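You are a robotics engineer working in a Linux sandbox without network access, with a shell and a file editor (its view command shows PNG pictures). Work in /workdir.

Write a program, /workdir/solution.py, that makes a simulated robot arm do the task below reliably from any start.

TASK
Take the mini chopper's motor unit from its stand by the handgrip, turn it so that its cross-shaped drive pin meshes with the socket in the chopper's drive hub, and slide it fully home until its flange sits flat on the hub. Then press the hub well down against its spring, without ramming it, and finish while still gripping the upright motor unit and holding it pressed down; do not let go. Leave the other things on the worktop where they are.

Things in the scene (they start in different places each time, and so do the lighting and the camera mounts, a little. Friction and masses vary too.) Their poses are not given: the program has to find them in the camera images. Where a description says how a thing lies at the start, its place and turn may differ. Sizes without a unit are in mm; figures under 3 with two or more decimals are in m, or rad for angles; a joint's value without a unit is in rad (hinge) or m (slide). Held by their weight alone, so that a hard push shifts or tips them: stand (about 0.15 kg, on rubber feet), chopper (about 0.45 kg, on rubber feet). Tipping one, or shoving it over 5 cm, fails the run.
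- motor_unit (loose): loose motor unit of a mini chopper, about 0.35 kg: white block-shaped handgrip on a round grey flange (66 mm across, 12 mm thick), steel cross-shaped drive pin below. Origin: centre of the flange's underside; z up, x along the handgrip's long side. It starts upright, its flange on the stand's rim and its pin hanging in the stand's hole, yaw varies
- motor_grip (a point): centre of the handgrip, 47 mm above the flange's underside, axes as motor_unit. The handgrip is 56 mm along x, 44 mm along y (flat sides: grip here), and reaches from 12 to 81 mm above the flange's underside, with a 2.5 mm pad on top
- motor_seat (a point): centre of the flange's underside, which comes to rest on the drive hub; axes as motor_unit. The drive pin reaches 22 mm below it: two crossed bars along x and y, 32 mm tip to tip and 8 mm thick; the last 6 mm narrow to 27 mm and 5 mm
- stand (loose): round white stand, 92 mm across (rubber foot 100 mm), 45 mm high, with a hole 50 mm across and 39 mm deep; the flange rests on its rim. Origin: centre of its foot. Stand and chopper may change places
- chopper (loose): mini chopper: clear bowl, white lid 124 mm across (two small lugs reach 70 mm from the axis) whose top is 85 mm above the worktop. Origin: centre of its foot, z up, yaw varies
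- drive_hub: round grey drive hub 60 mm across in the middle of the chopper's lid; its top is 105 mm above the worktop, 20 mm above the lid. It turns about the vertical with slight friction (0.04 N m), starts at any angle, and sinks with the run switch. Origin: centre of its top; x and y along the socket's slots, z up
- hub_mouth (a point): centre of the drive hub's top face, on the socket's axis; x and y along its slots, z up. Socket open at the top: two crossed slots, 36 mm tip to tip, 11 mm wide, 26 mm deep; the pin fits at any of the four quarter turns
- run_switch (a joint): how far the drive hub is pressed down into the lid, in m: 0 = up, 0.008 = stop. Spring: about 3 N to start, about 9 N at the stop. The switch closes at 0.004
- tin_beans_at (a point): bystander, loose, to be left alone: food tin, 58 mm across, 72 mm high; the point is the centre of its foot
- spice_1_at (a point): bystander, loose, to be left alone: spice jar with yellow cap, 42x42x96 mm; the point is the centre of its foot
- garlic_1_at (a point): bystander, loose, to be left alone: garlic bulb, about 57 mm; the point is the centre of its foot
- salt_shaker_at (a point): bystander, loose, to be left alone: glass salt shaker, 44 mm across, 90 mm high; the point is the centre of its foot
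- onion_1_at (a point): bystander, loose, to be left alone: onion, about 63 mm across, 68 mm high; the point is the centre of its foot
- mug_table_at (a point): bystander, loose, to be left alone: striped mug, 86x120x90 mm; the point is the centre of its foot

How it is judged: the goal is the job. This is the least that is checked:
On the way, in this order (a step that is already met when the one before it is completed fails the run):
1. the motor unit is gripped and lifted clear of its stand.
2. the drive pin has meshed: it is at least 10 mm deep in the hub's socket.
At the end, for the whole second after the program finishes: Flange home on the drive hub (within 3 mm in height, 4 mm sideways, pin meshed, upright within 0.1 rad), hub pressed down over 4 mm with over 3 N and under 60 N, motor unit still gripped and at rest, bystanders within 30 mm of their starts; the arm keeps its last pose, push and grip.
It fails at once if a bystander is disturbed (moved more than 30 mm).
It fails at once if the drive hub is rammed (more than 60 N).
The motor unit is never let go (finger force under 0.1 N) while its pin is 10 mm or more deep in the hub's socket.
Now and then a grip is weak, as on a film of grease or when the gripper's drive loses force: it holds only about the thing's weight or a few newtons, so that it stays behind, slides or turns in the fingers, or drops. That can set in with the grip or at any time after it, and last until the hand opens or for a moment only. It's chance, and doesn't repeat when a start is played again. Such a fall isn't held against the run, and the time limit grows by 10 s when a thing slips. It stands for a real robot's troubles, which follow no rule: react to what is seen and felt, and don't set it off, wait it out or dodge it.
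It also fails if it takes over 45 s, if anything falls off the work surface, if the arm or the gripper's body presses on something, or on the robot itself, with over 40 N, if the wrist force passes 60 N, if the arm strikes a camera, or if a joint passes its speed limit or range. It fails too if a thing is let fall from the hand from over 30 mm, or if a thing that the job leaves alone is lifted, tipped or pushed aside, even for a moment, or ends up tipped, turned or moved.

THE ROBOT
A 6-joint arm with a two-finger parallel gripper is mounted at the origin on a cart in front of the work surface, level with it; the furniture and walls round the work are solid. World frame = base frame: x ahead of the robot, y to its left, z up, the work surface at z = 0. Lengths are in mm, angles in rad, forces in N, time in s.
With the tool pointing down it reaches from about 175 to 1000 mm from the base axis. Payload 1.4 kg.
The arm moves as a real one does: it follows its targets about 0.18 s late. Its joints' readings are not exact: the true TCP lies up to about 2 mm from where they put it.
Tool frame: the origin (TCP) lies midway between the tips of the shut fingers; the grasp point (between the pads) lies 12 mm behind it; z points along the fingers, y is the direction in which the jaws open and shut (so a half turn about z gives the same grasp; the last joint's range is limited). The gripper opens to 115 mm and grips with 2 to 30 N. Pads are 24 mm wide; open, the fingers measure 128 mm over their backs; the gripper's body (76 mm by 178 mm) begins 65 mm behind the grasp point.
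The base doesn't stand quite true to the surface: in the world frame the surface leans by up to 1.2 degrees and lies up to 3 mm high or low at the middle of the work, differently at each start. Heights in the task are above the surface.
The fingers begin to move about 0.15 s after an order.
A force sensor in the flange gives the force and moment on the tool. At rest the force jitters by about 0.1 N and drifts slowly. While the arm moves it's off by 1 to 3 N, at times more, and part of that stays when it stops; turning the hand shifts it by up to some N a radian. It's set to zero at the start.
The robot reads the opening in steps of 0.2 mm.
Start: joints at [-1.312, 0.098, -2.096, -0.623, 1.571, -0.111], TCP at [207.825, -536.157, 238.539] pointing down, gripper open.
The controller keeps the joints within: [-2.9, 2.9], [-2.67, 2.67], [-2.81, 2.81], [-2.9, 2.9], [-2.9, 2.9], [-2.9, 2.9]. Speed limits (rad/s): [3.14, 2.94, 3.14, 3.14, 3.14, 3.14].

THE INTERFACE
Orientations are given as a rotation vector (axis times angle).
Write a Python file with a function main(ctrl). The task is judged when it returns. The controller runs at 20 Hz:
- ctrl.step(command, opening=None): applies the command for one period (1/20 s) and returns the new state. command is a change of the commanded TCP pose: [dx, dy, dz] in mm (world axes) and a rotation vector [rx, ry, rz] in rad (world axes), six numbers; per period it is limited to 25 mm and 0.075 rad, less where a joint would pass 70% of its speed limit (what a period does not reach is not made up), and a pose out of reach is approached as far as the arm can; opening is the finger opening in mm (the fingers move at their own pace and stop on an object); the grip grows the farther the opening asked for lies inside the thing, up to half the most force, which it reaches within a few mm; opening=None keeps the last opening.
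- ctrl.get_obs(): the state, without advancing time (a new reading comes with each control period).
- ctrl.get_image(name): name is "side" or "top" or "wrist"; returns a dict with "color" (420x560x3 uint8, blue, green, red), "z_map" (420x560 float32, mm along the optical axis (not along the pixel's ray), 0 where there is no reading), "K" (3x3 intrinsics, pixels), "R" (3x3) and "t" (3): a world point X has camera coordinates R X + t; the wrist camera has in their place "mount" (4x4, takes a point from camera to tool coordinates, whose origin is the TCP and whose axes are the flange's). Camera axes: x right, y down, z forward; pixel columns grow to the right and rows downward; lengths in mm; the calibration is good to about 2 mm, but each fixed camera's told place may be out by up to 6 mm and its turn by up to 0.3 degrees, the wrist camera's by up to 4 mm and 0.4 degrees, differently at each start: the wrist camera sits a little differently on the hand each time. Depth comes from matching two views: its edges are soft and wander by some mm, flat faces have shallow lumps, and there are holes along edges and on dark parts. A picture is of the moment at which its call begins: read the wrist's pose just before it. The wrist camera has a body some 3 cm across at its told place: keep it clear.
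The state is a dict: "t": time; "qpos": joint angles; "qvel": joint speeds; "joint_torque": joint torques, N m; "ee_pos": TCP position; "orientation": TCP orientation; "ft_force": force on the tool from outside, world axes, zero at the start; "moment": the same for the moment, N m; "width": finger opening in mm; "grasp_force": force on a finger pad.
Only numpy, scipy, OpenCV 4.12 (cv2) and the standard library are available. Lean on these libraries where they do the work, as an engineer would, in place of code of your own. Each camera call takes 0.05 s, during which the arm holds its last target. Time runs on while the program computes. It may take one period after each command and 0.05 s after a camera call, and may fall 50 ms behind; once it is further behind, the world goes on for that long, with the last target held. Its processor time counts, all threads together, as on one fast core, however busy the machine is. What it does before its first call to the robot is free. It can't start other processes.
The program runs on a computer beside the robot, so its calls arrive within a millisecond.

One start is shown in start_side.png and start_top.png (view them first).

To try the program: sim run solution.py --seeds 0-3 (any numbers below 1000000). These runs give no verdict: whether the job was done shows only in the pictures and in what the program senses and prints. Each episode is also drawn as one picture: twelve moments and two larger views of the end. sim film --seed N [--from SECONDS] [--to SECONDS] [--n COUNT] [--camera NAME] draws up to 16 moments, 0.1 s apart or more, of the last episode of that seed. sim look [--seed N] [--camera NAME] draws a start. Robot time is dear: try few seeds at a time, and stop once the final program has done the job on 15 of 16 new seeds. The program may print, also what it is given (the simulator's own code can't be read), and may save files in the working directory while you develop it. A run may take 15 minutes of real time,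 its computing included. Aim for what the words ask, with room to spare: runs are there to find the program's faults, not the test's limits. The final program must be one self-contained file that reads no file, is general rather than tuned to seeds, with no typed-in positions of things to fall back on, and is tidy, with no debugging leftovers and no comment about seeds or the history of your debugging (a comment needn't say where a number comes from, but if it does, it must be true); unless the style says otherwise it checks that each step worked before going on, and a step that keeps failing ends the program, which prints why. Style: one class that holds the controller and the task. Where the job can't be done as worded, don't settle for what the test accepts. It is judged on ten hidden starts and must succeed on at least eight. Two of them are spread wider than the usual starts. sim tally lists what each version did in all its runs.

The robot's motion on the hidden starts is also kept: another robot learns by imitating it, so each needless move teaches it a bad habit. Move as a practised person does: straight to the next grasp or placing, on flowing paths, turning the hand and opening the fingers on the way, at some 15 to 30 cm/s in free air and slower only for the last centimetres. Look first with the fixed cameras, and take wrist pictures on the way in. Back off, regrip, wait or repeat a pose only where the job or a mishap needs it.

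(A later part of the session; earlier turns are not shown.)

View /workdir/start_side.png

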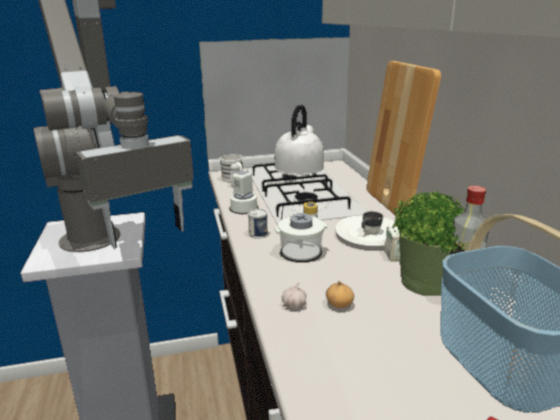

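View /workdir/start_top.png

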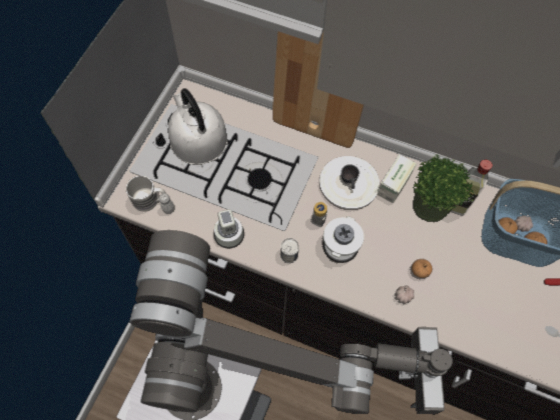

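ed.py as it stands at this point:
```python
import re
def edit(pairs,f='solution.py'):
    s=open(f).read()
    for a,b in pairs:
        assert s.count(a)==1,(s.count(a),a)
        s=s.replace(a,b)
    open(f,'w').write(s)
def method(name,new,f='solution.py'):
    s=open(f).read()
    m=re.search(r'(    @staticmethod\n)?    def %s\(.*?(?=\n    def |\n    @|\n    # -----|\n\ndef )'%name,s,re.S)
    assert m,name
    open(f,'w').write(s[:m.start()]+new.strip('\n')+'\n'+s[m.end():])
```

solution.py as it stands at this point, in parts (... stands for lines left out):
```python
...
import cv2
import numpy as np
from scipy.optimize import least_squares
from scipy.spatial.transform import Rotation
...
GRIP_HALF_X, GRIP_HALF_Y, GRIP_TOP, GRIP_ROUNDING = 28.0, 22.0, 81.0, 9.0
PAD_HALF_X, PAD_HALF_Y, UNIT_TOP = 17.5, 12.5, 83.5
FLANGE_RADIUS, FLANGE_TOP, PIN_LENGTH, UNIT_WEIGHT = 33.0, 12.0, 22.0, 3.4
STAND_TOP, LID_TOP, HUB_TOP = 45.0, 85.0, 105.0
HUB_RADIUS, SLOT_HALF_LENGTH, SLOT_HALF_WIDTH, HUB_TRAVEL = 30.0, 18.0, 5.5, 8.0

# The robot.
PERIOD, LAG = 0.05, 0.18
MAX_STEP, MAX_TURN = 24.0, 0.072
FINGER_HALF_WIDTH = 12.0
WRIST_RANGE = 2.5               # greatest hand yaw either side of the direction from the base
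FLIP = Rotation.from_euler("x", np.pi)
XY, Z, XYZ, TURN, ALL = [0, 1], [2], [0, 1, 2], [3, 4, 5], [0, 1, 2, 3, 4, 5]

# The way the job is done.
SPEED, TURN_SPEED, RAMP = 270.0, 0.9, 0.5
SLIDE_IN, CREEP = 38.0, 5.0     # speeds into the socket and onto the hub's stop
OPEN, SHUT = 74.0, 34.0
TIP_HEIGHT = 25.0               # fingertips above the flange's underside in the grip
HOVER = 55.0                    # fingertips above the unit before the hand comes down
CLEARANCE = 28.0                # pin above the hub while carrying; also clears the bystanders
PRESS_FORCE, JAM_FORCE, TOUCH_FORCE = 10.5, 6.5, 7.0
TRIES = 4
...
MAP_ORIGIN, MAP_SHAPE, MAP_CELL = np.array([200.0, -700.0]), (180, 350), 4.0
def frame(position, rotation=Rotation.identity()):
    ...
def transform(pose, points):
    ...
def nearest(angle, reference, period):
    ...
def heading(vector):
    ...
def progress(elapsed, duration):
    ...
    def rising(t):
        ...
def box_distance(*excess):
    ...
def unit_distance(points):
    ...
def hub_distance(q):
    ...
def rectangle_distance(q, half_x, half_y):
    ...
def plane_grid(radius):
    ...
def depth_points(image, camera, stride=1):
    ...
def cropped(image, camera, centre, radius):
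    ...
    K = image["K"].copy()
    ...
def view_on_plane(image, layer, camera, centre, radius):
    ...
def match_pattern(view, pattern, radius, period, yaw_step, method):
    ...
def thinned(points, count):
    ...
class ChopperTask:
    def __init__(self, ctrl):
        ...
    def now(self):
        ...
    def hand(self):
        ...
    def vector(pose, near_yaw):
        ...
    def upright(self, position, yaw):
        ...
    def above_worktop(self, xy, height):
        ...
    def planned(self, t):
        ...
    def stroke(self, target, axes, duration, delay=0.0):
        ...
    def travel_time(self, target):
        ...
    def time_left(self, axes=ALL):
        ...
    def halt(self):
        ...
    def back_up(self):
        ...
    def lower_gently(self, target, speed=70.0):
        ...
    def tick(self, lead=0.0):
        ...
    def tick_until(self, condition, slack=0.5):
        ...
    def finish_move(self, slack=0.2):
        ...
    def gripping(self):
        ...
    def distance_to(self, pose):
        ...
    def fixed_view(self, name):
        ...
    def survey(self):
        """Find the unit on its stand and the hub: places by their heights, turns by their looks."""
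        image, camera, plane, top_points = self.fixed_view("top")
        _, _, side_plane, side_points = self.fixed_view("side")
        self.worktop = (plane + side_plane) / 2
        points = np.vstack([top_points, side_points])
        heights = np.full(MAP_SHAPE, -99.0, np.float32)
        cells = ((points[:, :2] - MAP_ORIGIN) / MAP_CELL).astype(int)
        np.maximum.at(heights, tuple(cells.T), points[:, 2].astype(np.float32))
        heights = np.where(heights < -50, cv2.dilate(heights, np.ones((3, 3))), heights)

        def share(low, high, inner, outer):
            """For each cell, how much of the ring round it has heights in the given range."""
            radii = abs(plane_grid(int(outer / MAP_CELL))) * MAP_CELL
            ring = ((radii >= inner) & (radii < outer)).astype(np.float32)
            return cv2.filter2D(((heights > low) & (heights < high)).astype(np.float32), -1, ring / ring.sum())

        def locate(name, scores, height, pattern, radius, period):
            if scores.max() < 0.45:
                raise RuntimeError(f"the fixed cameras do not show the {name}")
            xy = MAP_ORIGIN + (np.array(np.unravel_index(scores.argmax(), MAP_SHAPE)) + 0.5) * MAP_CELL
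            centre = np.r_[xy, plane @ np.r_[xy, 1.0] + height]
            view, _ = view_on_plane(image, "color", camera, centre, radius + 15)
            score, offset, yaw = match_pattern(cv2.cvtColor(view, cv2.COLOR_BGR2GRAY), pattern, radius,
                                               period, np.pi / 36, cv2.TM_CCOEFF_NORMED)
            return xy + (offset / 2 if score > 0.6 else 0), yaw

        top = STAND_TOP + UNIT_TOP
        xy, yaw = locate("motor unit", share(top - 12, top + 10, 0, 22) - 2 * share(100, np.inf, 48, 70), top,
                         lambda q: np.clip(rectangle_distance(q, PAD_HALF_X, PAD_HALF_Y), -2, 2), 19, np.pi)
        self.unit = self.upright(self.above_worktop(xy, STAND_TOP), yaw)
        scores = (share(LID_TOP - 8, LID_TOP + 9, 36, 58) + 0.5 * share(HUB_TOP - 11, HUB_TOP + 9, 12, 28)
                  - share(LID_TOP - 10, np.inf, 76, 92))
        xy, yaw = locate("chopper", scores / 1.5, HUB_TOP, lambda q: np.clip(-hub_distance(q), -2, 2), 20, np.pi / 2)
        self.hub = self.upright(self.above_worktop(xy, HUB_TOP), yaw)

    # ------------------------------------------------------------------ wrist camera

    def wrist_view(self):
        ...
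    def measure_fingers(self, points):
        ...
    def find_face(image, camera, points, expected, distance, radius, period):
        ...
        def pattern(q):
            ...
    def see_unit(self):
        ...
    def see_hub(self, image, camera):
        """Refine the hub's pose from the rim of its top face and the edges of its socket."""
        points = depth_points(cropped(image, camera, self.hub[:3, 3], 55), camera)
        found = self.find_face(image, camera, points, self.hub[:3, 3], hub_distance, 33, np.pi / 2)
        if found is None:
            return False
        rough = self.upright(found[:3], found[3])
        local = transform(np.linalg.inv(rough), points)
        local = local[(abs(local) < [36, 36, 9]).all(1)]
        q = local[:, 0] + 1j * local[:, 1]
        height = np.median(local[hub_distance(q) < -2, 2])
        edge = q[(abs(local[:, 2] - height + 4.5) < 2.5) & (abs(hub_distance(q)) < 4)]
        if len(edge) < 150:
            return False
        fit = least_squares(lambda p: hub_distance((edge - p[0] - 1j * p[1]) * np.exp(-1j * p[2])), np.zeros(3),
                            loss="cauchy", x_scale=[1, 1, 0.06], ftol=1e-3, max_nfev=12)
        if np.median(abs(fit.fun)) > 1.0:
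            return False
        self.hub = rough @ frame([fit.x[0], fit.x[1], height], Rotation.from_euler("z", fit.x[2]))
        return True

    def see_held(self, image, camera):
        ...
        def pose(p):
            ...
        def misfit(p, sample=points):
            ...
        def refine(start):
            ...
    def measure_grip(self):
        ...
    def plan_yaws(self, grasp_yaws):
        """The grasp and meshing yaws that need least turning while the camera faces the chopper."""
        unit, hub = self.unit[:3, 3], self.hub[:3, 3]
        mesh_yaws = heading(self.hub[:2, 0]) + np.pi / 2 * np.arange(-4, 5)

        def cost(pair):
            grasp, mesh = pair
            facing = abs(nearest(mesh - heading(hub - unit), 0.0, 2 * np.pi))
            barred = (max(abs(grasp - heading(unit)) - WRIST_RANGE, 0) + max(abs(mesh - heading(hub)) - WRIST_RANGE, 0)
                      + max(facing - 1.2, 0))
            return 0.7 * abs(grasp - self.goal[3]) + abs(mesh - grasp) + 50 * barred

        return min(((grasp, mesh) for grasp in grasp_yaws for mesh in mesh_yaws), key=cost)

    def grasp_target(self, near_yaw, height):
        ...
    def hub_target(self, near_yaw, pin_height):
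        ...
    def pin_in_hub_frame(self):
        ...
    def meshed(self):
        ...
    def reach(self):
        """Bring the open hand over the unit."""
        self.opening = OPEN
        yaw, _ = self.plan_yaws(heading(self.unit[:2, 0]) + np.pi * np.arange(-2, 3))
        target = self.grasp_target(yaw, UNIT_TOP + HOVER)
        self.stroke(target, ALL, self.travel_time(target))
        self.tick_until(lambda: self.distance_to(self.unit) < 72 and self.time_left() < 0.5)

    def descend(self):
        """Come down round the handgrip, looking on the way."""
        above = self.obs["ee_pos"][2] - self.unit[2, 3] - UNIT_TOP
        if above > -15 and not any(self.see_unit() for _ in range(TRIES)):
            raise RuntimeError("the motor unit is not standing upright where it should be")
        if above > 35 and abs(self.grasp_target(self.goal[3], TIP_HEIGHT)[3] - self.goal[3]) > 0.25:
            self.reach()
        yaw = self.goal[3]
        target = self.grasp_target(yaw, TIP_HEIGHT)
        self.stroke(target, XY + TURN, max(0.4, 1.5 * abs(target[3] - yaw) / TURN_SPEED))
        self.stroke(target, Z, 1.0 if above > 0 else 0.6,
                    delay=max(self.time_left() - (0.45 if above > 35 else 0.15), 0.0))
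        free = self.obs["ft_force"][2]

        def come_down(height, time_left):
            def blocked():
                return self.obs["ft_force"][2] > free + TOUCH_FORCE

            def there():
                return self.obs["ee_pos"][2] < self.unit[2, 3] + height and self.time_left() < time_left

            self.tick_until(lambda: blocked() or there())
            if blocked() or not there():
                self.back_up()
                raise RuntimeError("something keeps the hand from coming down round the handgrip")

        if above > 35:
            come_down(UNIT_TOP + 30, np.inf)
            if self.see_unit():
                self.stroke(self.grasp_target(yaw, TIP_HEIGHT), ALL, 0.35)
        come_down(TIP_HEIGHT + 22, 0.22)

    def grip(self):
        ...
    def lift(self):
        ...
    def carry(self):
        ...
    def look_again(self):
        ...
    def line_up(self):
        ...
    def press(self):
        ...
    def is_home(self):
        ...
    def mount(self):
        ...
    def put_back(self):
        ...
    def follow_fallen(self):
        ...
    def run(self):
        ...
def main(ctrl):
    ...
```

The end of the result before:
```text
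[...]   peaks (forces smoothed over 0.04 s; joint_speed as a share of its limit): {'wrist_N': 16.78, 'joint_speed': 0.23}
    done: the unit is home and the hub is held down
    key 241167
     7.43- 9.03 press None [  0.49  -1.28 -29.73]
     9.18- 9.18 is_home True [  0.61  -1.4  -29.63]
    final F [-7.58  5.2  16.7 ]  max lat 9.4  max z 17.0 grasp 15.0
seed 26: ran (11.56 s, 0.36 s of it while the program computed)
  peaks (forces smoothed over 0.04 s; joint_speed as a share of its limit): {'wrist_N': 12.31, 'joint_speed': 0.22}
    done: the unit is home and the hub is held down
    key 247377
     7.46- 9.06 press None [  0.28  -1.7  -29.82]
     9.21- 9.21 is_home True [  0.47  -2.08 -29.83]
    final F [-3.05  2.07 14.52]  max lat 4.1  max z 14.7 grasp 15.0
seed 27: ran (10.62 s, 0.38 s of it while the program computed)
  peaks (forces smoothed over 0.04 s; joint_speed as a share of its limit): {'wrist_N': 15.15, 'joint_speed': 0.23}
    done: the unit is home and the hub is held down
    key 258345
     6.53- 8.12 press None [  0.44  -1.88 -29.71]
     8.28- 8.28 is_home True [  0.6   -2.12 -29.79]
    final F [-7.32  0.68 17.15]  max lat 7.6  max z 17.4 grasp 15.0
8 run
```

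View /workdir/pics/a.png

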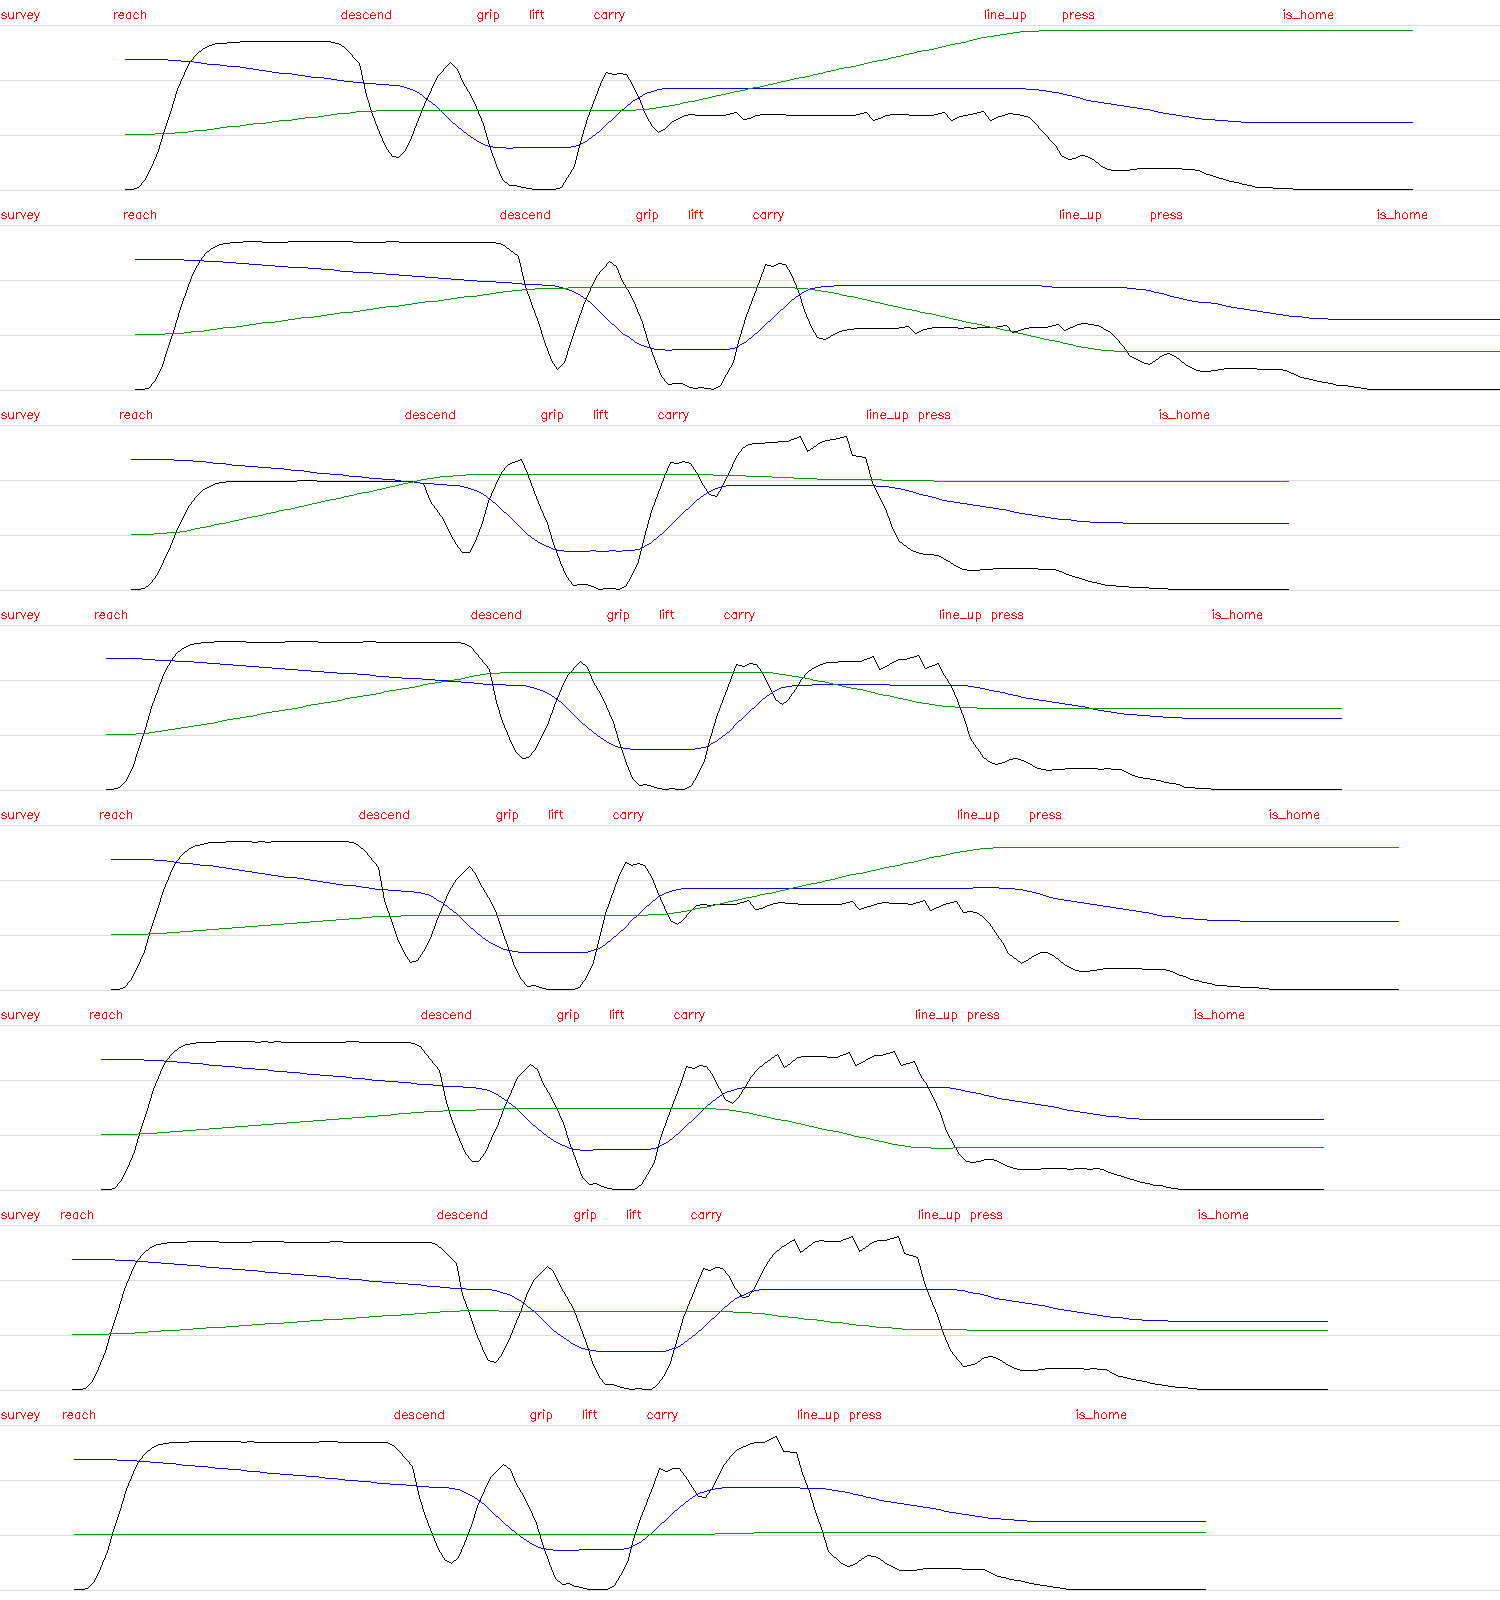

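```bash
cd /workdir; (cat solution.py; cat <<'E'
def main(ctrl):
    t=ChopperTask(ctrl);t.survey();t.reach();t.descend();t.grip();t.lift();t.carry();t.finish_move()
    ref=t.hub.copy();yaw=t.goal[3];base=t.hub_target(yaw,CLEARANCE)
    for r,angs in((115,range(-135,136,15)),(90,range(135,-136,-15)),(68,range(-120,121,15))):
        row=[]
        for a in angs:
            g=base.copy();d=yaw+np.radians(a);g[:2]-=r*np.array([np.cos(d),np.sin(d)])
            t.stroke(g,ALL,.35 if row else .9);t.finish_move(0)
            im,cam=t.wrist_view();t.hub=ref@frame([6,-5,0])
            ok=t.see_hub(im,t.hand()@cam);e=np.linalg.inv(ref)@t.hub;t.hub=ref
            row.append('%d:%s'%(a,'%.1f,%.1f,%.0f'%(e[0,3],e[1,3],np.degrees(nearest(heading(e[:2,0]),0,np.pi/2))) if ok else '--'))
        print(r,'  '.join(row))
E
) > ex.py; sim run ex.py --seeds 27
cat > t2.py <<'E'
import cv2,numpy as np,time
cv2.setNumThreads(1)
def T():
    a=np.random.rand(69,69).astype('f4');b=np.random.rand(39,39).astype('f4');H=np.random.rand(180,350).astype('f4');k=np.random.rand(47,47).astype('f4')
    for f in(lambda:cv2.matchTemplate(a,b,cv2.TM_CCOEFF_NORMED),lambda:cv2.matchTemplate(a,b,cv2.TM_CCORR),lambda:cv2.filter2D(H,-1,k),lambda:np.linalg.lstsq(np.random.rand(2000,3),np.random.rand(2000))):
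        r=[]
        for i in range(6):t=time.process_time();f();r.append(round((time.process_time()-t)*1e3,1))
        print(r)
T();cv2.ipp.setUseIPP(False);T()
E
python3 t2.py
```

```text
seed 27: ran (36.95 s, 0.2 s of it while the program computed)
  peaks (forces smoothed over 0.04 s; joint_speed as a share of its limit): {'wrist_N': 5.19, 'joint_speed': 0.23}
  printed:
    115 -135:-1.6,-0.3,0  -120:-1.7,-0.7,0  -105:-1.2,-0.8,0  -90:-0.8,-0.9,1  -75:-0.9,-1.1,0  -60:-0.6,-1.2,0  -45:-0.3,-0.9,0  -30:0.1,-0.8,-1  -15:--  0:--  15:--  30:0.7,0.5,0  45:0.6,0.9,0  60:0.5,1.3,-0  75:0.3,1.4,1  90:0.1,1.8,0  105:-0.1,1.6,-0  120:--  135:--
    90 135:--  120:--  105:-0.2,1.5,-1  90:-0.0,1.4,-0  75:0.1,1.2,0  60:0.2,1.1,-1  45:0.3,0.9,-0  30:0.5,0.5,0  15:0.4,0.3,-0  0:0.3,-0.1,-0  -15:0.2,-0.3,-0  -30:-0.0,-0.4,0  -45:-0.4,-0.7,-1  -60:-0.6,-0.8,-0  -75:-0.9,-0.8,-0  -90:-0.9,-0.7,-1  -105:-1.2,-0.7,0  -120:-1.1,-0.4,0  -135:-1.2,-0.4,-0
    68 -120:-1.1,-0.2,-0  -105:-0.8,-0.4,-0  -90:-0.9,-0.4,1  -75:-0.5,-0.4,-1  -60:-0.6,-0.4,-1  -45:-0.4,-0.4,0  -30:-0.3,-0.4,0  -15:-0.1,-0.2,-1  0:0.0,0.0,0  15:0.2,0.3,-0  30:0.2,0.4,-0  45:0.2,0.8,0  60:0.1,0.9,-1  75:-0.0,1.0,0  90:-0.2,1.1,0  105:--  120:--
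seed 27 drawn, picture: /workdir/pics/film_53_27.png
1 run
[3.1, 2.7, 2.7, 2.7, 2.7, 2.7]
[2.7, 2.7, 2.7, 2.7, 2.7, 2.8]
[19.2, 18.0, 18.0, 17.9, 18.4, 17.7]
[0.6, 0.2, 0.1, 0.2, 0.1, 0.1]
[0.3, 0.3, 0.2, 0.2, 0.1, 0.1]
[0.1, 0.1, 0.1, 0.1, 0.1, 0.1]
[3.0, 2.8, 3.9, 2.7, 2.8, 2.9]
[0.3, 0.1, 0.1, 0.1, 0.2, 0.1]
```

```bash
cd /workdir; cat > e5.py <<'E'
from ed import *
edit([('cv2.setNumThreads(1)\n','cv2.setNumThreads(1)\ncv2.ipp.setUseIPP(False)        # slower than the plain code on pictures this small\n'),
('WRIST_RANGE = 2.5               # greatest hand yaw either side of the direction from the base\n',
 'WRIST_RANGE = 2.6               # greatest planned hand yaw either side of the direction from the base\nCAMERA_REACH = 1.65             # how far to the side of the hand the hub still shows past the held unit\n'),
('max(facing - 1.2, 0)','max(facing - CAMERA_REACH, 0)'),
('need least turning while the camera faces the chopper','need least turning and let the camera see the hub'),
('''np.pi / 2)
        seat =''','''np.pi / 2)
        twist = yaw - heading(self.hub[:2, 3])
        if abs(twist) > WRIST_RANGE + 0.12:
            yaw -= np.sign(twist) * np.pi / 2
        seat ='''),
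('- self.goal[3]) > 0.25:','- self.goal[3]) > 0.15:'),
('self.distance_to(self.unit) < 72 and self.time_left() < 0.5','self.distance_to(self.unit) < 90 and self.time_left() < 0.55'),
('not any(self.see_unit() for _ in range(TRIES))','not any(self.see_unit() for _ in range(2 * TRIES))'),
('SPEED, TURN_SPEED, RAMP = 270.0, 0.9, 0.5','SPEED, TURN_SPEED, RAMP = 270.0, 1.0, 0.5'),
('24.0, 0.072','24.0, 0.068'),
])
E
python3 e5.py; sed -n '1,45p;135,$p' solution.py; awk 'length>120' solution.py
```

```text
"""Put the mini chopper's motor unit on its drive hub and hold the hub pressed down.

The fixed cameras give the rough places and turns; wrist depth pictures taken on the way refine
them and show how the unit sits in the fingers. Motion is a sum of overlapping smooth strokes, so
that corners are rounded and corrections blend into a move under way.

Units are mm, rad, N and s. The "hand" frame is the tool frame turned half round about its x axis:
z points up when the fingers point down, and the wrist camera is on the +x side.
"""
import cv2
import numpy as np
from scipy.optimize import least_squares
from scipy.spatial.transform import Rotation

cv2.setNumThreads(1)
cv2.ipp.setUseIPP(False)        # slower than the plain code on pictures this small

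# The things. Heights on the unit are above its flange's underside, the others above the worktop.
GRIP_HALF_X, GRIP_HALF_Y, GRIP_TOP, GRIP_ROUNDING = 28.0, 22.0, 81.0, 9.0
PAD_HALF_X, PAD_HALF_Y, UNIT_TOP = 17.5, 12.5, 83.5
FLANGE_RADIUS, FLANGE_TOP, PIN_LENGTH, UNIT_WEIGHT = 33.0, 12.0, 22.0, 3.4
STAND_TOP, LID_TOP, HUB_TOP = 45.0, 85.0, 105.0
HUB_RADIUS, SLOT_HALF_LENGTH, SLOT_HALF_WIDTH, HUB_TRAVEL = 30.0, 18.0, 5.5, 8.0

# The robot.
PERIOD, LAG = 0.05, 0.18
MAX_STEP, MAX_TURN = 24.0, 0.068
FINGER_HALF_WIDTH = 12.0
WRIST_RANGE = 2.6               # greatest planned hand yaw either side of the direction from the base
CAMERA_REACH = 1.65             # how far to the side of the hand the hub still shows past the held unit
FLIP = Rotation.from_euler("x", np.pi)
XY, Z, XYZ, TURN, ALL = [0, 1], [2], [0, 1, 2], [3, 4, 5], [0, 1, 2, 3, 4, 5]

# The way the job is done.
SPEED, TURN_SPEED, RAMP = 270.0, 1.0, 0.5
SLIDE_IN, CREEP = 38.0, 5.0     # speeds into the socket and onto the hub's stop
OPEN, SHUT = 74.0, 34.0
TIP_HEIGHT = 25.0               # fingertips above the flange's underside in the grip
HOVER = 55.0                    # fingertips above the unit before the hand comes down
CLEARANCE = 28.0                # pin above the hub while carrying; also clears the bystanders
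PRESS_FORCE, JAM_FORCE, TOUCH_FORCE = 10.5, 6.5, 7.0
TRIES = 4

# The fixed cameras' height map covers the arm's reach in front of the cart.
MAP_ORIGIN, MAP_SHAPE, MAP_CELL = np.array([200.0, -700.0]), (180, 350), 4.0
    pixels = (np.einsum("ij,...j->...i", image["K"][:2], seen) / seen[..., 2:]).astype(np.float32)
    blending = cv2.INTER_NEAREST if layer == "z_map" else cv2.INTER_LINEAR
    return cv2.remap(image[layer], pixels, None, blending), seen[..., 2]


def match_pattern(view, pattern, radius, period, yaw_step, method):
    """Score, offset from the view's middle and yaw at which a turned pattern fits best."""
    q, best = plane_grid(radius), (-np.inf, None, None)
    for yaw in np.arange(0, period, yaw_step):
        template = pattern(q * np.exp(-1j * yaw)).astype(np.float32)
        scores = cv2.matchTemplate(view.astype(np.float32), template, method)
        if scores.max() > best[0]:
            cell = np.array(np.unravel_index(scores.argmax(), scores.shape))
            best = (scores.max(), cell - len(scores) // 2, yaw)
    return best


def thinned(points, count):
    return points[::max(1, len(points) // count)]


class ChopperTask:
    def __init__(self, ctrl):
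        self.ctrl = ctrl
        self.obs = ctrl.get_obs()
        # Pose vectors are the hand's x, y, z, yaw, pitch and roll.
        self.goal = self.vector(self.hand(), self.obs["qpos"][0] - self.obs["qpos"][5])
        self.sent = self.goal.copy()
        self.strokes = []               # (start, duration, change) of the moves that lead to the goal
        self.opening = None
        self.mount_error = None         # where the wrist camera sees the hand's origin
        self.worktop = None             # z = a x + b y + c
        self.unit = self.hub = None     # world poses of the standing unit and of the hub at rest
        self.held = None                # the unit's pose in the hand
        self.tare = None                # force reading with the unit hanging in the hand

    # ------------------------------------------------------------------ motion

    @property
    def now(self):
        return self.ctrl.get_obs()["t"]

    def hand(self):
        return frame(self.obs["ee_pos"], Rotation.from_rotvec(self.obs["orientation"]) * FLIP)

    @staticmethod
    def vector(pose, near_yaw):
        yaw, pitch, roll = Rotation.from_matrix(pose[:3, :3]).as_euler("ZYX")
        return np.r_[pose[:3, 3], nearest(yaw, near_yaw, 2 * np.pi), pitch, roll]

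    def upright(self, position, yaw):
        """A pose square to the worktop."""
        lean = Rotation.from_rotvec([self.worktop[1], -self.worktop[0], 0.0])
        return frame(position, lean * Rotation.from_euler("z", yaw))

    def above_worktop(self, xy, height):
        return np.r_[xy[:2], self.worktop @ np.r_[xy[:2], 1.0] + height]

    def planned(self, t):
        return self.goal - sum((change * (1 - progress(t - start, duration))
                                for start, duration, change in self.strokes), np.zeros(6))

    def stroke(self, target, axes, duration, delay=0.0):
        """Add a smooth move that takes the given axes of the goal to the target."""
        change = np.zeros(6)
        change[axes] = (target - self.goal)[axes]
        self.strokes.append((self.now + delay, duration, change))
        self.goal = self.goal + change

    def travel_time(self, target):
        change = target - self.goal
        return RAMP + max(np.linalg.norm(change[XYZ]) / SPEED, np.linalg.norm(change[TURN]) / TURN_SPEED, 0.1)

    def time_left(self, axes=ALL):
        ends = [start + duration for start, duration, change in self.strokes if change[axes].any()]
        return max(ends, default=0.0) - self.now

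    def halt(self):
        self.goal, self.strokes = self.sent.copy(), []

    def back_up(self):
        """Stop, and take back the part of a downward move that the arm has not made yet."""
        self.halt()
        self.goal[2] = max(self.goal[2], self.obs["ee_pos"][2])
        self.tick()

    def lower_gently(self, target, speed=70.0):
        """Move down to the target, stopping early on meeting something."""
        self.stroke(target, ALL, 0.4 + np.linalg.norm((target - self.goal)[XYZ]) / speed)
        free = self.obs["ft_force"][2]
        if self.tick_until(lambda: self.obs["ft_force"][2] > free + TOUCH_FORCE, slack=LAG):
            self.back_up()

    def tick(self, lead=0.0):
        """Follow the plan for one control period."""
        t = self.now + PERIOD + lead
        self.strokes = [s for s in self.strokes if s[0] + s[1] > t - 1.0]
        change = self.planned(t) - self.sent
        change[XYZ] /= max(1.0, np.linalg.norm(change[XYZ]) / MAX_STEP)
        change[TURN] /= max(1.0, np.linalg.norm(change[TURN]) / MAX_TURN)
        before, after = Rotation.from_euler("ZYX", [self.sent[TURN], (self.sent + change)[TURN]])
        self.obs = self.ctrl.step(np.r_[change[XYZ], (after * before.inv()).as_rotvec()], self.opening)
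        self.sent = self.sent + change

    def tick_until(self, condition, slack=0.5):
        """Follow the plan until the condition holds, or until the plan has been over for a while."""
        deadline = self.now + max(self.time_left(), 0.0) + slack
        while not condition():
            if self.now > deadline:
                return False
            self.tick()
        return True

    def finish_move(self, slack=0.2):
        self.tick_until(lambda: False, slack)

    def gripping(self):
        return abs(self.obs["width"] - 2 * GRIP_HALF_Y) < 3

    def distance_to(self, pose):
        return np.linalg.norm((self.obs["ee_pos"] - pose[:3, 3])[XY])

    # ------------------------------------------------------------------ fixed cameras

    def fixed_view(self, name):
        """Image, camera pose, worktop plane, and the points with their heights above that plane."""
        image = self.ctrl.get_image(name)
        camera = np.linalg.inv(frame(image["t"], Rotation.from_matrix(image["R"])))
        points = depth_points(image, camera)
        cells = (points[:, :2] - MAP_ORIGIN) / MAP_CELL
        points = points[((cells >= 0) & (cells < MAP_SHAPE)).all(1) & (abs(points[:, 2] - 110) < 150)]
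        low = thinned(points[points[:, 2] < 35], 2000)
        design = np.c_[low[:, :2], np.ones(len(low))]
        plane = np.array([0.0, 0.0, np.median(low[:, 2])])
        for tolerance in (20, 12, 8, 5, 4, 4):
            flat = abs(design @ plane - low[:, 2]) < tolerance
            plane = np.linalg.lstsq(design[flat], low[flat, 2], rcond=None)[0]
        points[:, 2] -= plane[0] * points[:, 0] + plane[1] * points[:, 1] + plane[2]
        return image, camera, plane, points

    def survey(self):
        """Find the unit on its stand and the hub: places by their heights, turns by their looks."""
        image, camera, plane, top_points = self.fixed_view("top")
        _, _, side_plane, side_points = self.fixed_view("side")
        self.worktop = (plane + side_plane) / 2
        points = np.vstack([top_points, side_points])
        heights = np.full(MAP_SHAPE, -99.0, np.float32)
        cells = ((points[:, :2] - MAP_ORIGIN) / MAP_CELL).astype(int)
        np.maximum.at(heights, tuple(cells.T), points[:, 2].astype(np.float32))
        heights = np.where(heights < -50, cv2.dilate(heights, np.ones((3, 3))), heights)

        def share(low, high, inner, outer):
            """For each cell, how much of the ring round it has heights in the given range."""
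            radii = abs(plane_grid(int(outer / MAP_CELL))) * MAP_CELL
            ring = ((radii >= inner) & (radii < outer)).astype(np.float32)
            return cv2.filter2D(((heights > low) & (heights < high)).astype(np.float32), -1, ring / ring.sum())

        def locate(name, scores, height, pattern, radius, period):
            if scores.max() < 0.45:
                raise RuntimeError(f"the fixed cameras do not show the {name}")
            xy = MAP_ORIGIN + (np.array(np.unravel_index(scores.argmax(), MAP_SHAPE)) + 0.5) * MAP_CELL
            centre = np.r_[xy, plane @ np.r_[xy, 1.0] + height]
            view, _ = view_on_plane(image, "color", camera, centre, radius + 15)
            score, offset, yaw = match_pattern(cv2.cvtColor(view, cv2.COLOR_BGR2GRAY), pattern, radius,
                                               period, np.pi / 36, cv2.TM_CCOEFF_NORMED)
            return xy + (offset / 2 if score > 0.6 else 0), yaw

        top = STAND_TOP + UNIT_TOP
        xy, yaw = locate("motor unit", share(top - 12, top + 10, 0, 22) - 2 * share(100, np.inf, 48, 70), top,
                         lambda q: np.clip(rectangle_distance(q, PAD_HALF_X, PAD_HALF_Y), -2, 2), 19, np.pi)
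        self.unit = self.upright(self.above_worktop(xy, STAND_TOP), yaw)
        scores = (share(LID_TOP - 8, LID_TOP + 9, 36, 58) + 0.5 * share(HUB_TOP - 11, HUB_TOP + 9, 12, 28)
                  - share(LID_TOP - 10, np.inf, 76, 92))
        xy, yaw = locate("chopper", scores / 1.5, HUB_TOP, lambda q: np.clip(-hub_distance(q), -2, 2), 20, np.pi / 2)
        self.hub = self.upright(self.above_worktop(xy, HUB_TOP), yaw)

    # ------------------------------------------------------------------ wrist camera

    def wrist_view(self):
        """Take a picture without breaking stride: the image and the camera's pose in the hand."""
        self.tick(lead=PERIOD / 2)
        self.obs = self.ctrl.get_obs()
        image = self.ctrl.get_image("wrist")
        camera = frame(np.zeros(3), FLIP) @ image["mount"]
        if self.mount_error is None:
            self.mount_error = self.measure_fingers(depth_points(image, camera, 3))
        if self.mount_error is not None:
            camera[:3, 3] -= self.mount_error
        return image, camera

    def measure_fingers(self, points):
        """How far the open fingers appear from where they are, which is the mount's error."""
        half = self.obs["width"] / 2
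        x, y, z = points.T
        fingers = (z > 10) & (z < 45) & (abs(x) < 20) & (abs(abs(y) - half) < 15)
        pads = [y[fingers & (abs(x) < 6) & (side * y > 0)] for side in (-1, 1)]
        if min(map(len, pads)) < 20:
            return None
        middle = (np.median(pads[0]) + np.median(pads[1])) / 2
        fronts = x[fingers & (abs(abs(y - middle) - half - 3.5) < 1.5) & (x > 3)]
        return np.array([np.median(fronts) - FINGER_HALF_WIDTH, middle, 0.0]) if len(fronts) > 20 else None

    @staticmethod
    def find_face(image, camera, points, expected, distance, radius, period):
        """Match a level face, given by its outline's distance function, in a wrist depth picture."""
        near = points[(np.hypot(*(points[:, :2] - expected[:2]).T) < 30) & (abs(points[:, 2] - expected[2]) < 14)]
        if len(near) < 150:
            return None
        centre = np.r_[expected[:2], np.median(near[:, 2])]
        depth, plane_depth = view_on_plane(image, "z_map", camera, centre, radius + 24)
        beyond = depth - plane_depth
        view = (abs(beyond) < 7).astype(float) - (beyond >= 7)      # zero where hidden or unread

        def pattern(q):
            return -np.clip(distance(q), -1, 1) * (abs(q) <= radius)

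        score, offset, yaw = match_pattern(view, pattern, radius, period, np.pi / 16, cv2.TM_CCORR)
        if score < 0.62 * abs(pattern(plane_grid(radius))).sum():
            return None
        return np.r_[centre[:2] + offset, centre[2], yaw]

    def see_unit(self):
        """Refine the pose of the standing unit from its handgrip."""
        image, camera = self.wrist_view()
        camera = self.hand() @ camera
        top = transform(self.unit, np.array([0, 0, UNIT_TOP]))
        points = depth_points(cropped(image, camera, top, 65), camera, 2)
        found = self.find_face(image, camera, points, top,
                               lambda q: rectangle_distance(q, GRIP_HALF_X - 1, GRIP_HALF_Y - 1), 36, np.pi)
        if found is None:
            return False
        self.tick()
        found[2] -= UNIT_TOP - 1
        local = transform(np.linalg.inv(self.upright(found[:3], found[3])), points)
        points = points[(local[:, 2] > 20) & (local[:, 2] < UNIT_TOP + 6) & (np.hypot(*local[:, :2].T) < 40)]
        points = thinned(points, 700)
        fit = least_squares(lambda p: unit_distance(transform(np.linalg.inv(self.upright(p[:3], p[3])), points)),
                            found, loss="cauchy", x_scale=[1, 1, 1, 0.04], ftol=1e-3, max_nfev=12)
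        if np.median(abs(fit.fun)) > 1.2:
            return False
        self.unit = self.upright(fit.x[:3], fit.x[3])
        return True

    def see_hub(self, image, camera):
        """Refine the hub's pose from the rim of its top face and the edges of its socket."""
        points = depth_points(cropped(image, camera, self.hub[:3, 3], 55), camera)
        found = self.find_face(image, camera, points, self.hub[:3, 3], hub_distance, 33, np.pi / 2)
        if found is None:
            return False
        rough = self.upright(found[:3], found[3])
< truncated lines 296-300 >
..., 2] - height + 4.5) < 2.5) & (abs(hub_distance(q)) < 4)]
        if len(edge) < 150:
            return False
        fit = least_squares(lambda p: hub_distance((edge - p[0] - 1j * p[1]) * np.exp(-1j * p[2])), np.zeros(3),
                            loss="cauchy", x_scale=[1, 1, 0.06], ftol=1e-3, max_nfev=12)
        if np.median(abs(fit.fun)) > 1.0:
            return False
        self.hub = rough @ frame([fit.x[0], fit.x[1], height], Rotation.from_euler("z", fit.x[2]))
        return True

    def see_held(self, image, camera):
        """Measure the unit in the hand; the pads leave it free only to slide and to pitch.

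        Returns how far its pin has moved in the hand, or None if the unit cannot be made out.
        """
        points = depth_points(image, camera, 3)
        x, y, z = points.T
        points = thinned(points[(abs(y) < 16) & (abs(x) < 70) & (z > self.held[2, 3] - 25) & (z < 74)], 500)
        if len(points) < 100:
            return None
        pivot = np.array([0.0, 0.0, 45.0])

        def pose(p):
            return frame([p[0], 0, p[1]], Rotation.from_euler("y", p[2])) @ frame(-pivot)

        def misfit(p, sample=points):
            x, z = sample[:, 0] - p[0], sample[:, 2] - p[1]
            c, s = np.cos(p[2]), np.sin(p[2])
            return unit_distance(np.stack(np.broadcast_arrays(c * x - s * z, sample[:, 1], s * x + c * z), -1) + pivot)

        def refine(start):
            fit = least_squares(misfit, start, loss="cauchy", x_scale=[1, 1, 0.03], ftol=1e-3, max_nfev=15)
            return fit.x if np.mean(abs(fit.fun) < 1.5) > 0.7 else None

        middle = transform(self.held, pivot)
        best = refine([middle[0], middle[2], np.arctan2(self.held[0, 2], self.held[2, 2])])
        if best is None:
            starts = np.mgrid[-14:15:7, -42:40:6, -0.6:0.61:0.15].reshape(3, -1)
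            costs = np.minimum(abs(misfit(starts[..., None], thinned(points, 80))), 6).sum(1)
            best = refine(starts[:, costs.argmin()])
        if best is None:
            return None
        pin = np.array([0.0, 0.0, -PIN_LENGTH])
        if abs(best[2]) < 0.03:         # within the error of the measurement: still square in the hand
            best[2] = 0.0
        before, self.held = self.held, pose(best)
        return np.linalg.norm(transform(self.held, pin) - transform(before, pin))

    def measure_grip(self):
        """How far the pin has moved in the hand since the last look, or None if the unit is lost."""
        for _ in range(2 * TRIES):
            if not self.gripping():
                return None
            moved = self.see_held(*self.wrist_view())
            if moved is not None:
                return moved
        raise RuntimeError("the wrist camera cannot make out how the unit sits in the hand")

    # ------------------------------------------------------------------ the job

    def plan_yaws(self, grasp_yaws):
        """The grasp and meshing yaws that need least turning and let the camera see the hub."""
        unit, hub = self.unit[:3, 3], self.hub[:3, 3]
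        mesh_yaws = heading(self.hub[:2, 0]) + np.pi / 2 * np.arange(-4, 5)

        def cost(pair):
            grasp, mesh = pair
            facing = abs(nearest(mesh - heading(hub - unit), 0.0, 2 * np.pi))
            barred = (max(abs(grasp - heading(unit)) - WRIST_RANGE, 0) + max(abs(mesh - heading(hub)) - WRIST_RANGE, 0)
                      + max(facing - CAMERA_REACH, 0))
            return 0.7 * abs(grasp - self.goal[3]) + abs(mesh - grasp) + 50 * barred

        return min(((grasp, mesh) for grasp in grasp_yaws for mesh in mesh_yaws), key=cost)

    def grasp_target(self, near_yaw, height):
        yaw = nearest(heading(self.unit[:2, 0]), near_yaw, np.pi)
        return self.vector(self.upright(transform(self.unit, np.array([0, 0, height])), yaw), yaw)

    def hub_target(self, near_yaw, pin_height):
        """The hand's pose that lines the pin up with the socket, its tip this far above the hub."""
        yaw = nearest(heading(self.hub[:2, 0]), near_yaw, np.pi / 2)
        twist = yaw - heading(self.hub[:2, 3])
        if abs(twist) > WRIST_RANGE + 0.12:
            yaw -= np.sign(twist) * np.pi / 2
        seat = self.upright(transform(self.hub, np.array([0, 0, pin_height + PIN_LENGTH])), yaw)
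        return self.vector(seat @ np.linalg.inv(self.held), yaw)

    def pin_in_hub_frame(self):
        return transform(np.linalg.inv(self.hub) @ self.hand() @ self.held, np.array([0, 0, -PIN_LENGTH]))

    def meshed(self):
        pin = self.pin_in_hub_frame()
        return pin[2] < -13 and np.linalg.norm(pin[XY]) < 8

    def reach(self):
        """Bring the open hand over the unit."""
        self.opening = OPEN
        yaw, _ = self.plan_yaws(heading(self.unit[:2, 0]) + np.pi * np.arange(-2, 3))
        target = self.grasp_target(yaw, UNIT_TOP + HOVER)
        self.stroke(target, ALL, self.travel_time(target))
        self.tick_until(lambda: self.distance_to(self.unit) < 90 and self.time_left() < 0.55)

    def descend(self):
        """Come down round the handgrip, looking on the way."""
        above = self.obs["ee_pos"][2] - self.unit[2, 3] - UNIT_TOP
        if above > -15 and not any(self.see_unit() for _ in range(2 * TRIES)):
            raise RuntimeError("the motor unit is not standing upright where it should be")
        if above > 35 and abs(self.grasp_target(self.goal[3], TIP_HEIGHT)[3] - self.goal[3]) > 0.15:
            self.reach()
        yaw = self.goal[3]
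        target = self.grasp_target(yaw, TIP_HEIGHT)
        self.stroke(target, XY + TURN, max(0.4, 1.5 * abs(target[3] - yaw) / TURN_SPEED))
        self.stroke(target, Z, 1.0 if above > 0 else 0.6,
                    delay=max(self.time_left() - (0.45 if above > 35 else 0.15), 0.0))
        free = self.obs["ft_force"][2]

        def come_down(height, time_left):
            def blocked():
                return self.obs["ft_force"][2] > free + TOUCH_FORCE

            def there():
                return self.obs["ee_pos"][2] < self.unit[2, 3] + height and self.time_left() < time_left

            self.tick_until(lambda: blocked() or there())
            if blocked() or not there():
                self.back_up()
                raise RuntimeError("something keeps the hand from coming down round the handgrip")

        if above > 35:
            come_down(UNIT_TOP + 30, np.inf)
            if self.see_unit():
                self.stroke(self.grasp_target(yaw, TIP_HEIGHT), ALL, 0.35)
        come_down(TIP_HEIGHT + 22, 0.22)

    def grip(self):
        self.opening = SHUT
        self.tare = self.obs["ft_force"] - [0, 0, UNIT_WEIGHT]
        closed = self.tick_until(lambda: self.gripping() and self.obs["grasp_force"] > 1, slack=0.8)
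        self.held = frame([0, 0, self.unit[2, 3] - self.obs["ee_pos"][2]])
        return closed

    def lift(self):
        """Start upwards and check that the unit comes along in a firm grip."""
        start = self.obs["ee_pos"][2]
        self.stroke(self.hub_target(self.goal[3], CLEARANCE), Z, 0.95)
        self.tick_until(lambda: self.obs["ee_pos"][2] > start + 5)
        moved = self.see_held(*self.wrist_view())
        return moved is not None and moved < 4 and self.obs["grasp_force"] > 8

    def carry(self):
        """Take the unit over the socket, watching both on the way. False if the unit is lost."""
        _, yaw = self.plan_yaws([self.goal[3]])
        target = self.hub_target(yaw, CLEARANCE)
        turning = RAMP + abs(target[3] - self.goal[3]) / TURN_SPEED
        duration = max(self.travel_time(target), turning + 0.2)
        self.stroke(target, XY, duration)
        self.stroke(target, TURN, max(turning, duration - 0.3))
        seen = False
        for distance in (340, 210, 125, 85):
            if self.distance_to(self.hub) < (distance + 40 if distance > 150 else distance - 30):
                continue
            self.tick_until(lambda: self.distance_to(self.hub) < distance or not self.gripping())
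            if not self.gripping():
                return False
            image, camera = self.wrist_view()
            hand = self.hand()
            self.see_held(image, camera)
            if distance < 150:
                self.tick()
                seen |= self.see_hub(image, hand @ camera)
            target = self.hub_target(yaw, CLEARANCE)
            self.stroke(target, Z, 0.35)
            self.stroke(target, XY + TURN, max(0.35, self.time_left(XY)))
        return seen or self.look_again()

    def look_again(self):
        """Draw back until the unit no longer hides the hub, measure the hub, and come over it again."""
        yaw = self.goal[3]
        target = self.hub_target(yaw, CLEARANCE)
        self.stroke(target, Z, 0.6)
        target[XY] -= 55 * np.array([np.cos(yaw), np.sin(yaw)])
        self.stroke(target, XY + TURN, 0.7, delay=0.4)
        self.finish_move(0.0)
        for _ in range(TRIES):
            if self.measure_grip() is None:
                return False
            image, camera = self.wrist_view()
            if self.see_hub(image, self.hand() @ camera):
                target = self.hub_target(yaw, CLEARANCE)
                self.stroke(target, Z, 0.35)
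                self.stroke(target, XY + TURN, self.travel_time(target))
                return True
        raise RuntimeError("the wrist camera does not show the drive hub where it should be")

    def line_up(self):
        """Come down to just above the socket, with a last look at the grip. False if the unit is lost."""
        yaw = self.goal[3]
        self.tick_until(lambda: self.time_left() < 0.36)
        self.stroke(self.hub_target(yaw, 8), ALL, 0.6)
        self.tare = np.array(self.obs["ft_force"])
        self.tick_until(lambda: self.time_left() < 0.42)
        for _ in range(TRIES):
            moved = self.measure_grip()
            if moved is None:
                return False
            if self.meshed():
                self.halt()
                break
            target = self.hub_target(yaw, 8)
            if moved < 3:
                self.stroke(target, ALL, 0.3)
                self.tick_until(lambda: self.time_left() < 0.22)
                break
            self.stroke(target, Z, 0.35)
            self.stroke(target, XY + TURN, 0.4 + np.linalg.norm((target - self.goal)[TURN]) / TURN_SPEED * 1.5)
            self.finish_move(0.1)
        return True

    def press(self):
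        """Slide the pin in and push the hub down until its stop, or an early obstacle, is felt."""
        axis = self.hub[:3, 2]
        stop = -PIN_LENGTH - HUB_TRAVEL
        previous, speed = self.obs["ft_force"], 0.0
        deadline = self.now + 7
        while self.now < deadline and self.gripping():
            pin = self.pin_in_hub_frame()
            force, previous = (self.obs["ft_force"] + previous) / 2 - self.tare, self.obs["ft_force"]
            push = force @ axis
            if pin[2] > 5 - PIN_LENGTH and push > JAM_FORCE:
                return self.back_up()
            if push > PRESS_FORCE + (0 if pin[2] < stop + 1.5 else 5):
                self.goal[XYZ] += axis * max(speed - CREEP, 0.0) * LAG
                return
            coming = pin[2] - speed * LAG
            # Beyond the stop, it is the fingers that slide down the handgrip until they bear on the flange.
            wanted = np.clip(5 * (coming - stop), CREEP, SLIDE_IN) if pin[2] > stop - 1.5 else 2.5 * CREEP
            if pin[2] > 0:
                self.tare += 0.3 * np.clip(force, -1, 1)
                error = self.hub[:3, :2] @ pin[:2]
                if self.time_left(XY) < 0.1:
                    self.goal[XY] -= 0.12 * error[XY]
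                if coming < 2 and np.linalg.norm(error) > 1.5:
                    wanted = 0.0
            else:
                sideways = force - push * axis
                self.goal[XY] += 0.02 * (sideways - np.clip(sideways, -2, 2))[XY]
            speed = min(wanted, speed + 10)
            self.goal[XYZ] -= axis * speed * PERIOD
            self.tick()

    def is_home(self):
        """Whether the unit stands upright with its flange holding the hub well down."""
        pin = self.pin_in_hub_frame()
        lean = np.arccos(min((self.hand() @ self.held)[:3, 2] @ self.hub[:3, 2], 1.0))
        pushing = self.obs["ft_force"][2] - self.tare[2] > JAM_FORCE
        return self.meshed() and pin[2] < -PIN_LENGTH - 5.5 and lean < 0.08 and pushing

    def mount(self):
        """Get the unit home on the hub and the hub pressed down. False if the unit is lost."""
        for _ in range(TRIES + 2):
            if not self.meshed() and not self.line_up():
                return False
            self.press()
            self.tick()
            if self.measure_grip() is None:
                return False
            if self.is_home():
                return True
            if not self.meshed():
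                print("the pin did not go in: looking again")
                if not self.look_again():
                    return False
        raise RuntimeError("the unit does not go home on the hub")

    def put_back(self):
        """Stop, set the unit down again if it is still in the fingers, and open the hand."""
        self.halt()
        self.finish_move(LAG)
        if self.gripping():
            self.see_held(*self.wrist_view())
            if (self.hand() @ self.held)[2, 3] > self.unit[2, 3] + 2:
                place = self.upright(self.unit[:3, 3], self.goal[3])
                self.lower_gently(self.vector(place @ np.linalg.inv(self.held), self.goal[3]))
        self.opening = OPEN
        self.tick_until(lambda: self.obs["width"] > OPEN - 12)

    def follow_fallen(self):
        """Go to where a fallen unit can have stayed upright: on the hub, or back on its stand."""
        self.back_up()
        self.opening = OPEN
        if self.distance_to(self.hub) < HUB_RADIUS:
            self.unit = self.upright(transform(self.hub, np.array([0, 0, 8.0])), self.goal[3])
        target = self.grasp_target(self.goal[3], UNIT_TOP + HOVER)
        self.stroke(np.maximum(target, self.goal), Z, 0.6)
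        self.stroke(target, XY + TURN, self.travel_time(target), delay=0.3)
        self.finish_move(0.0)

    def run(self):
        self.survey()
        self.reach()
        for _ in range(TRIES):
            self.descend()
            if not (self.grip() and (self.meshed() or self.lift())):
                print("the grip did not hold: gripping again")
                self.put_back()
            elif (self.meshed() or self.carry()) and self.mount():
                print("done: the unit is home and the hub is held down")
                return
            else:
                print("the unit fell from the hand: looking for it")
                self.follow_fallen()
        raise RuntimeError("the unit keeps slipping from the hand")


def main(ctrl):
    try:
        ChopperTask(ctrl).run()
    except RuntimeError as error:
        print("stopped:", error)
```

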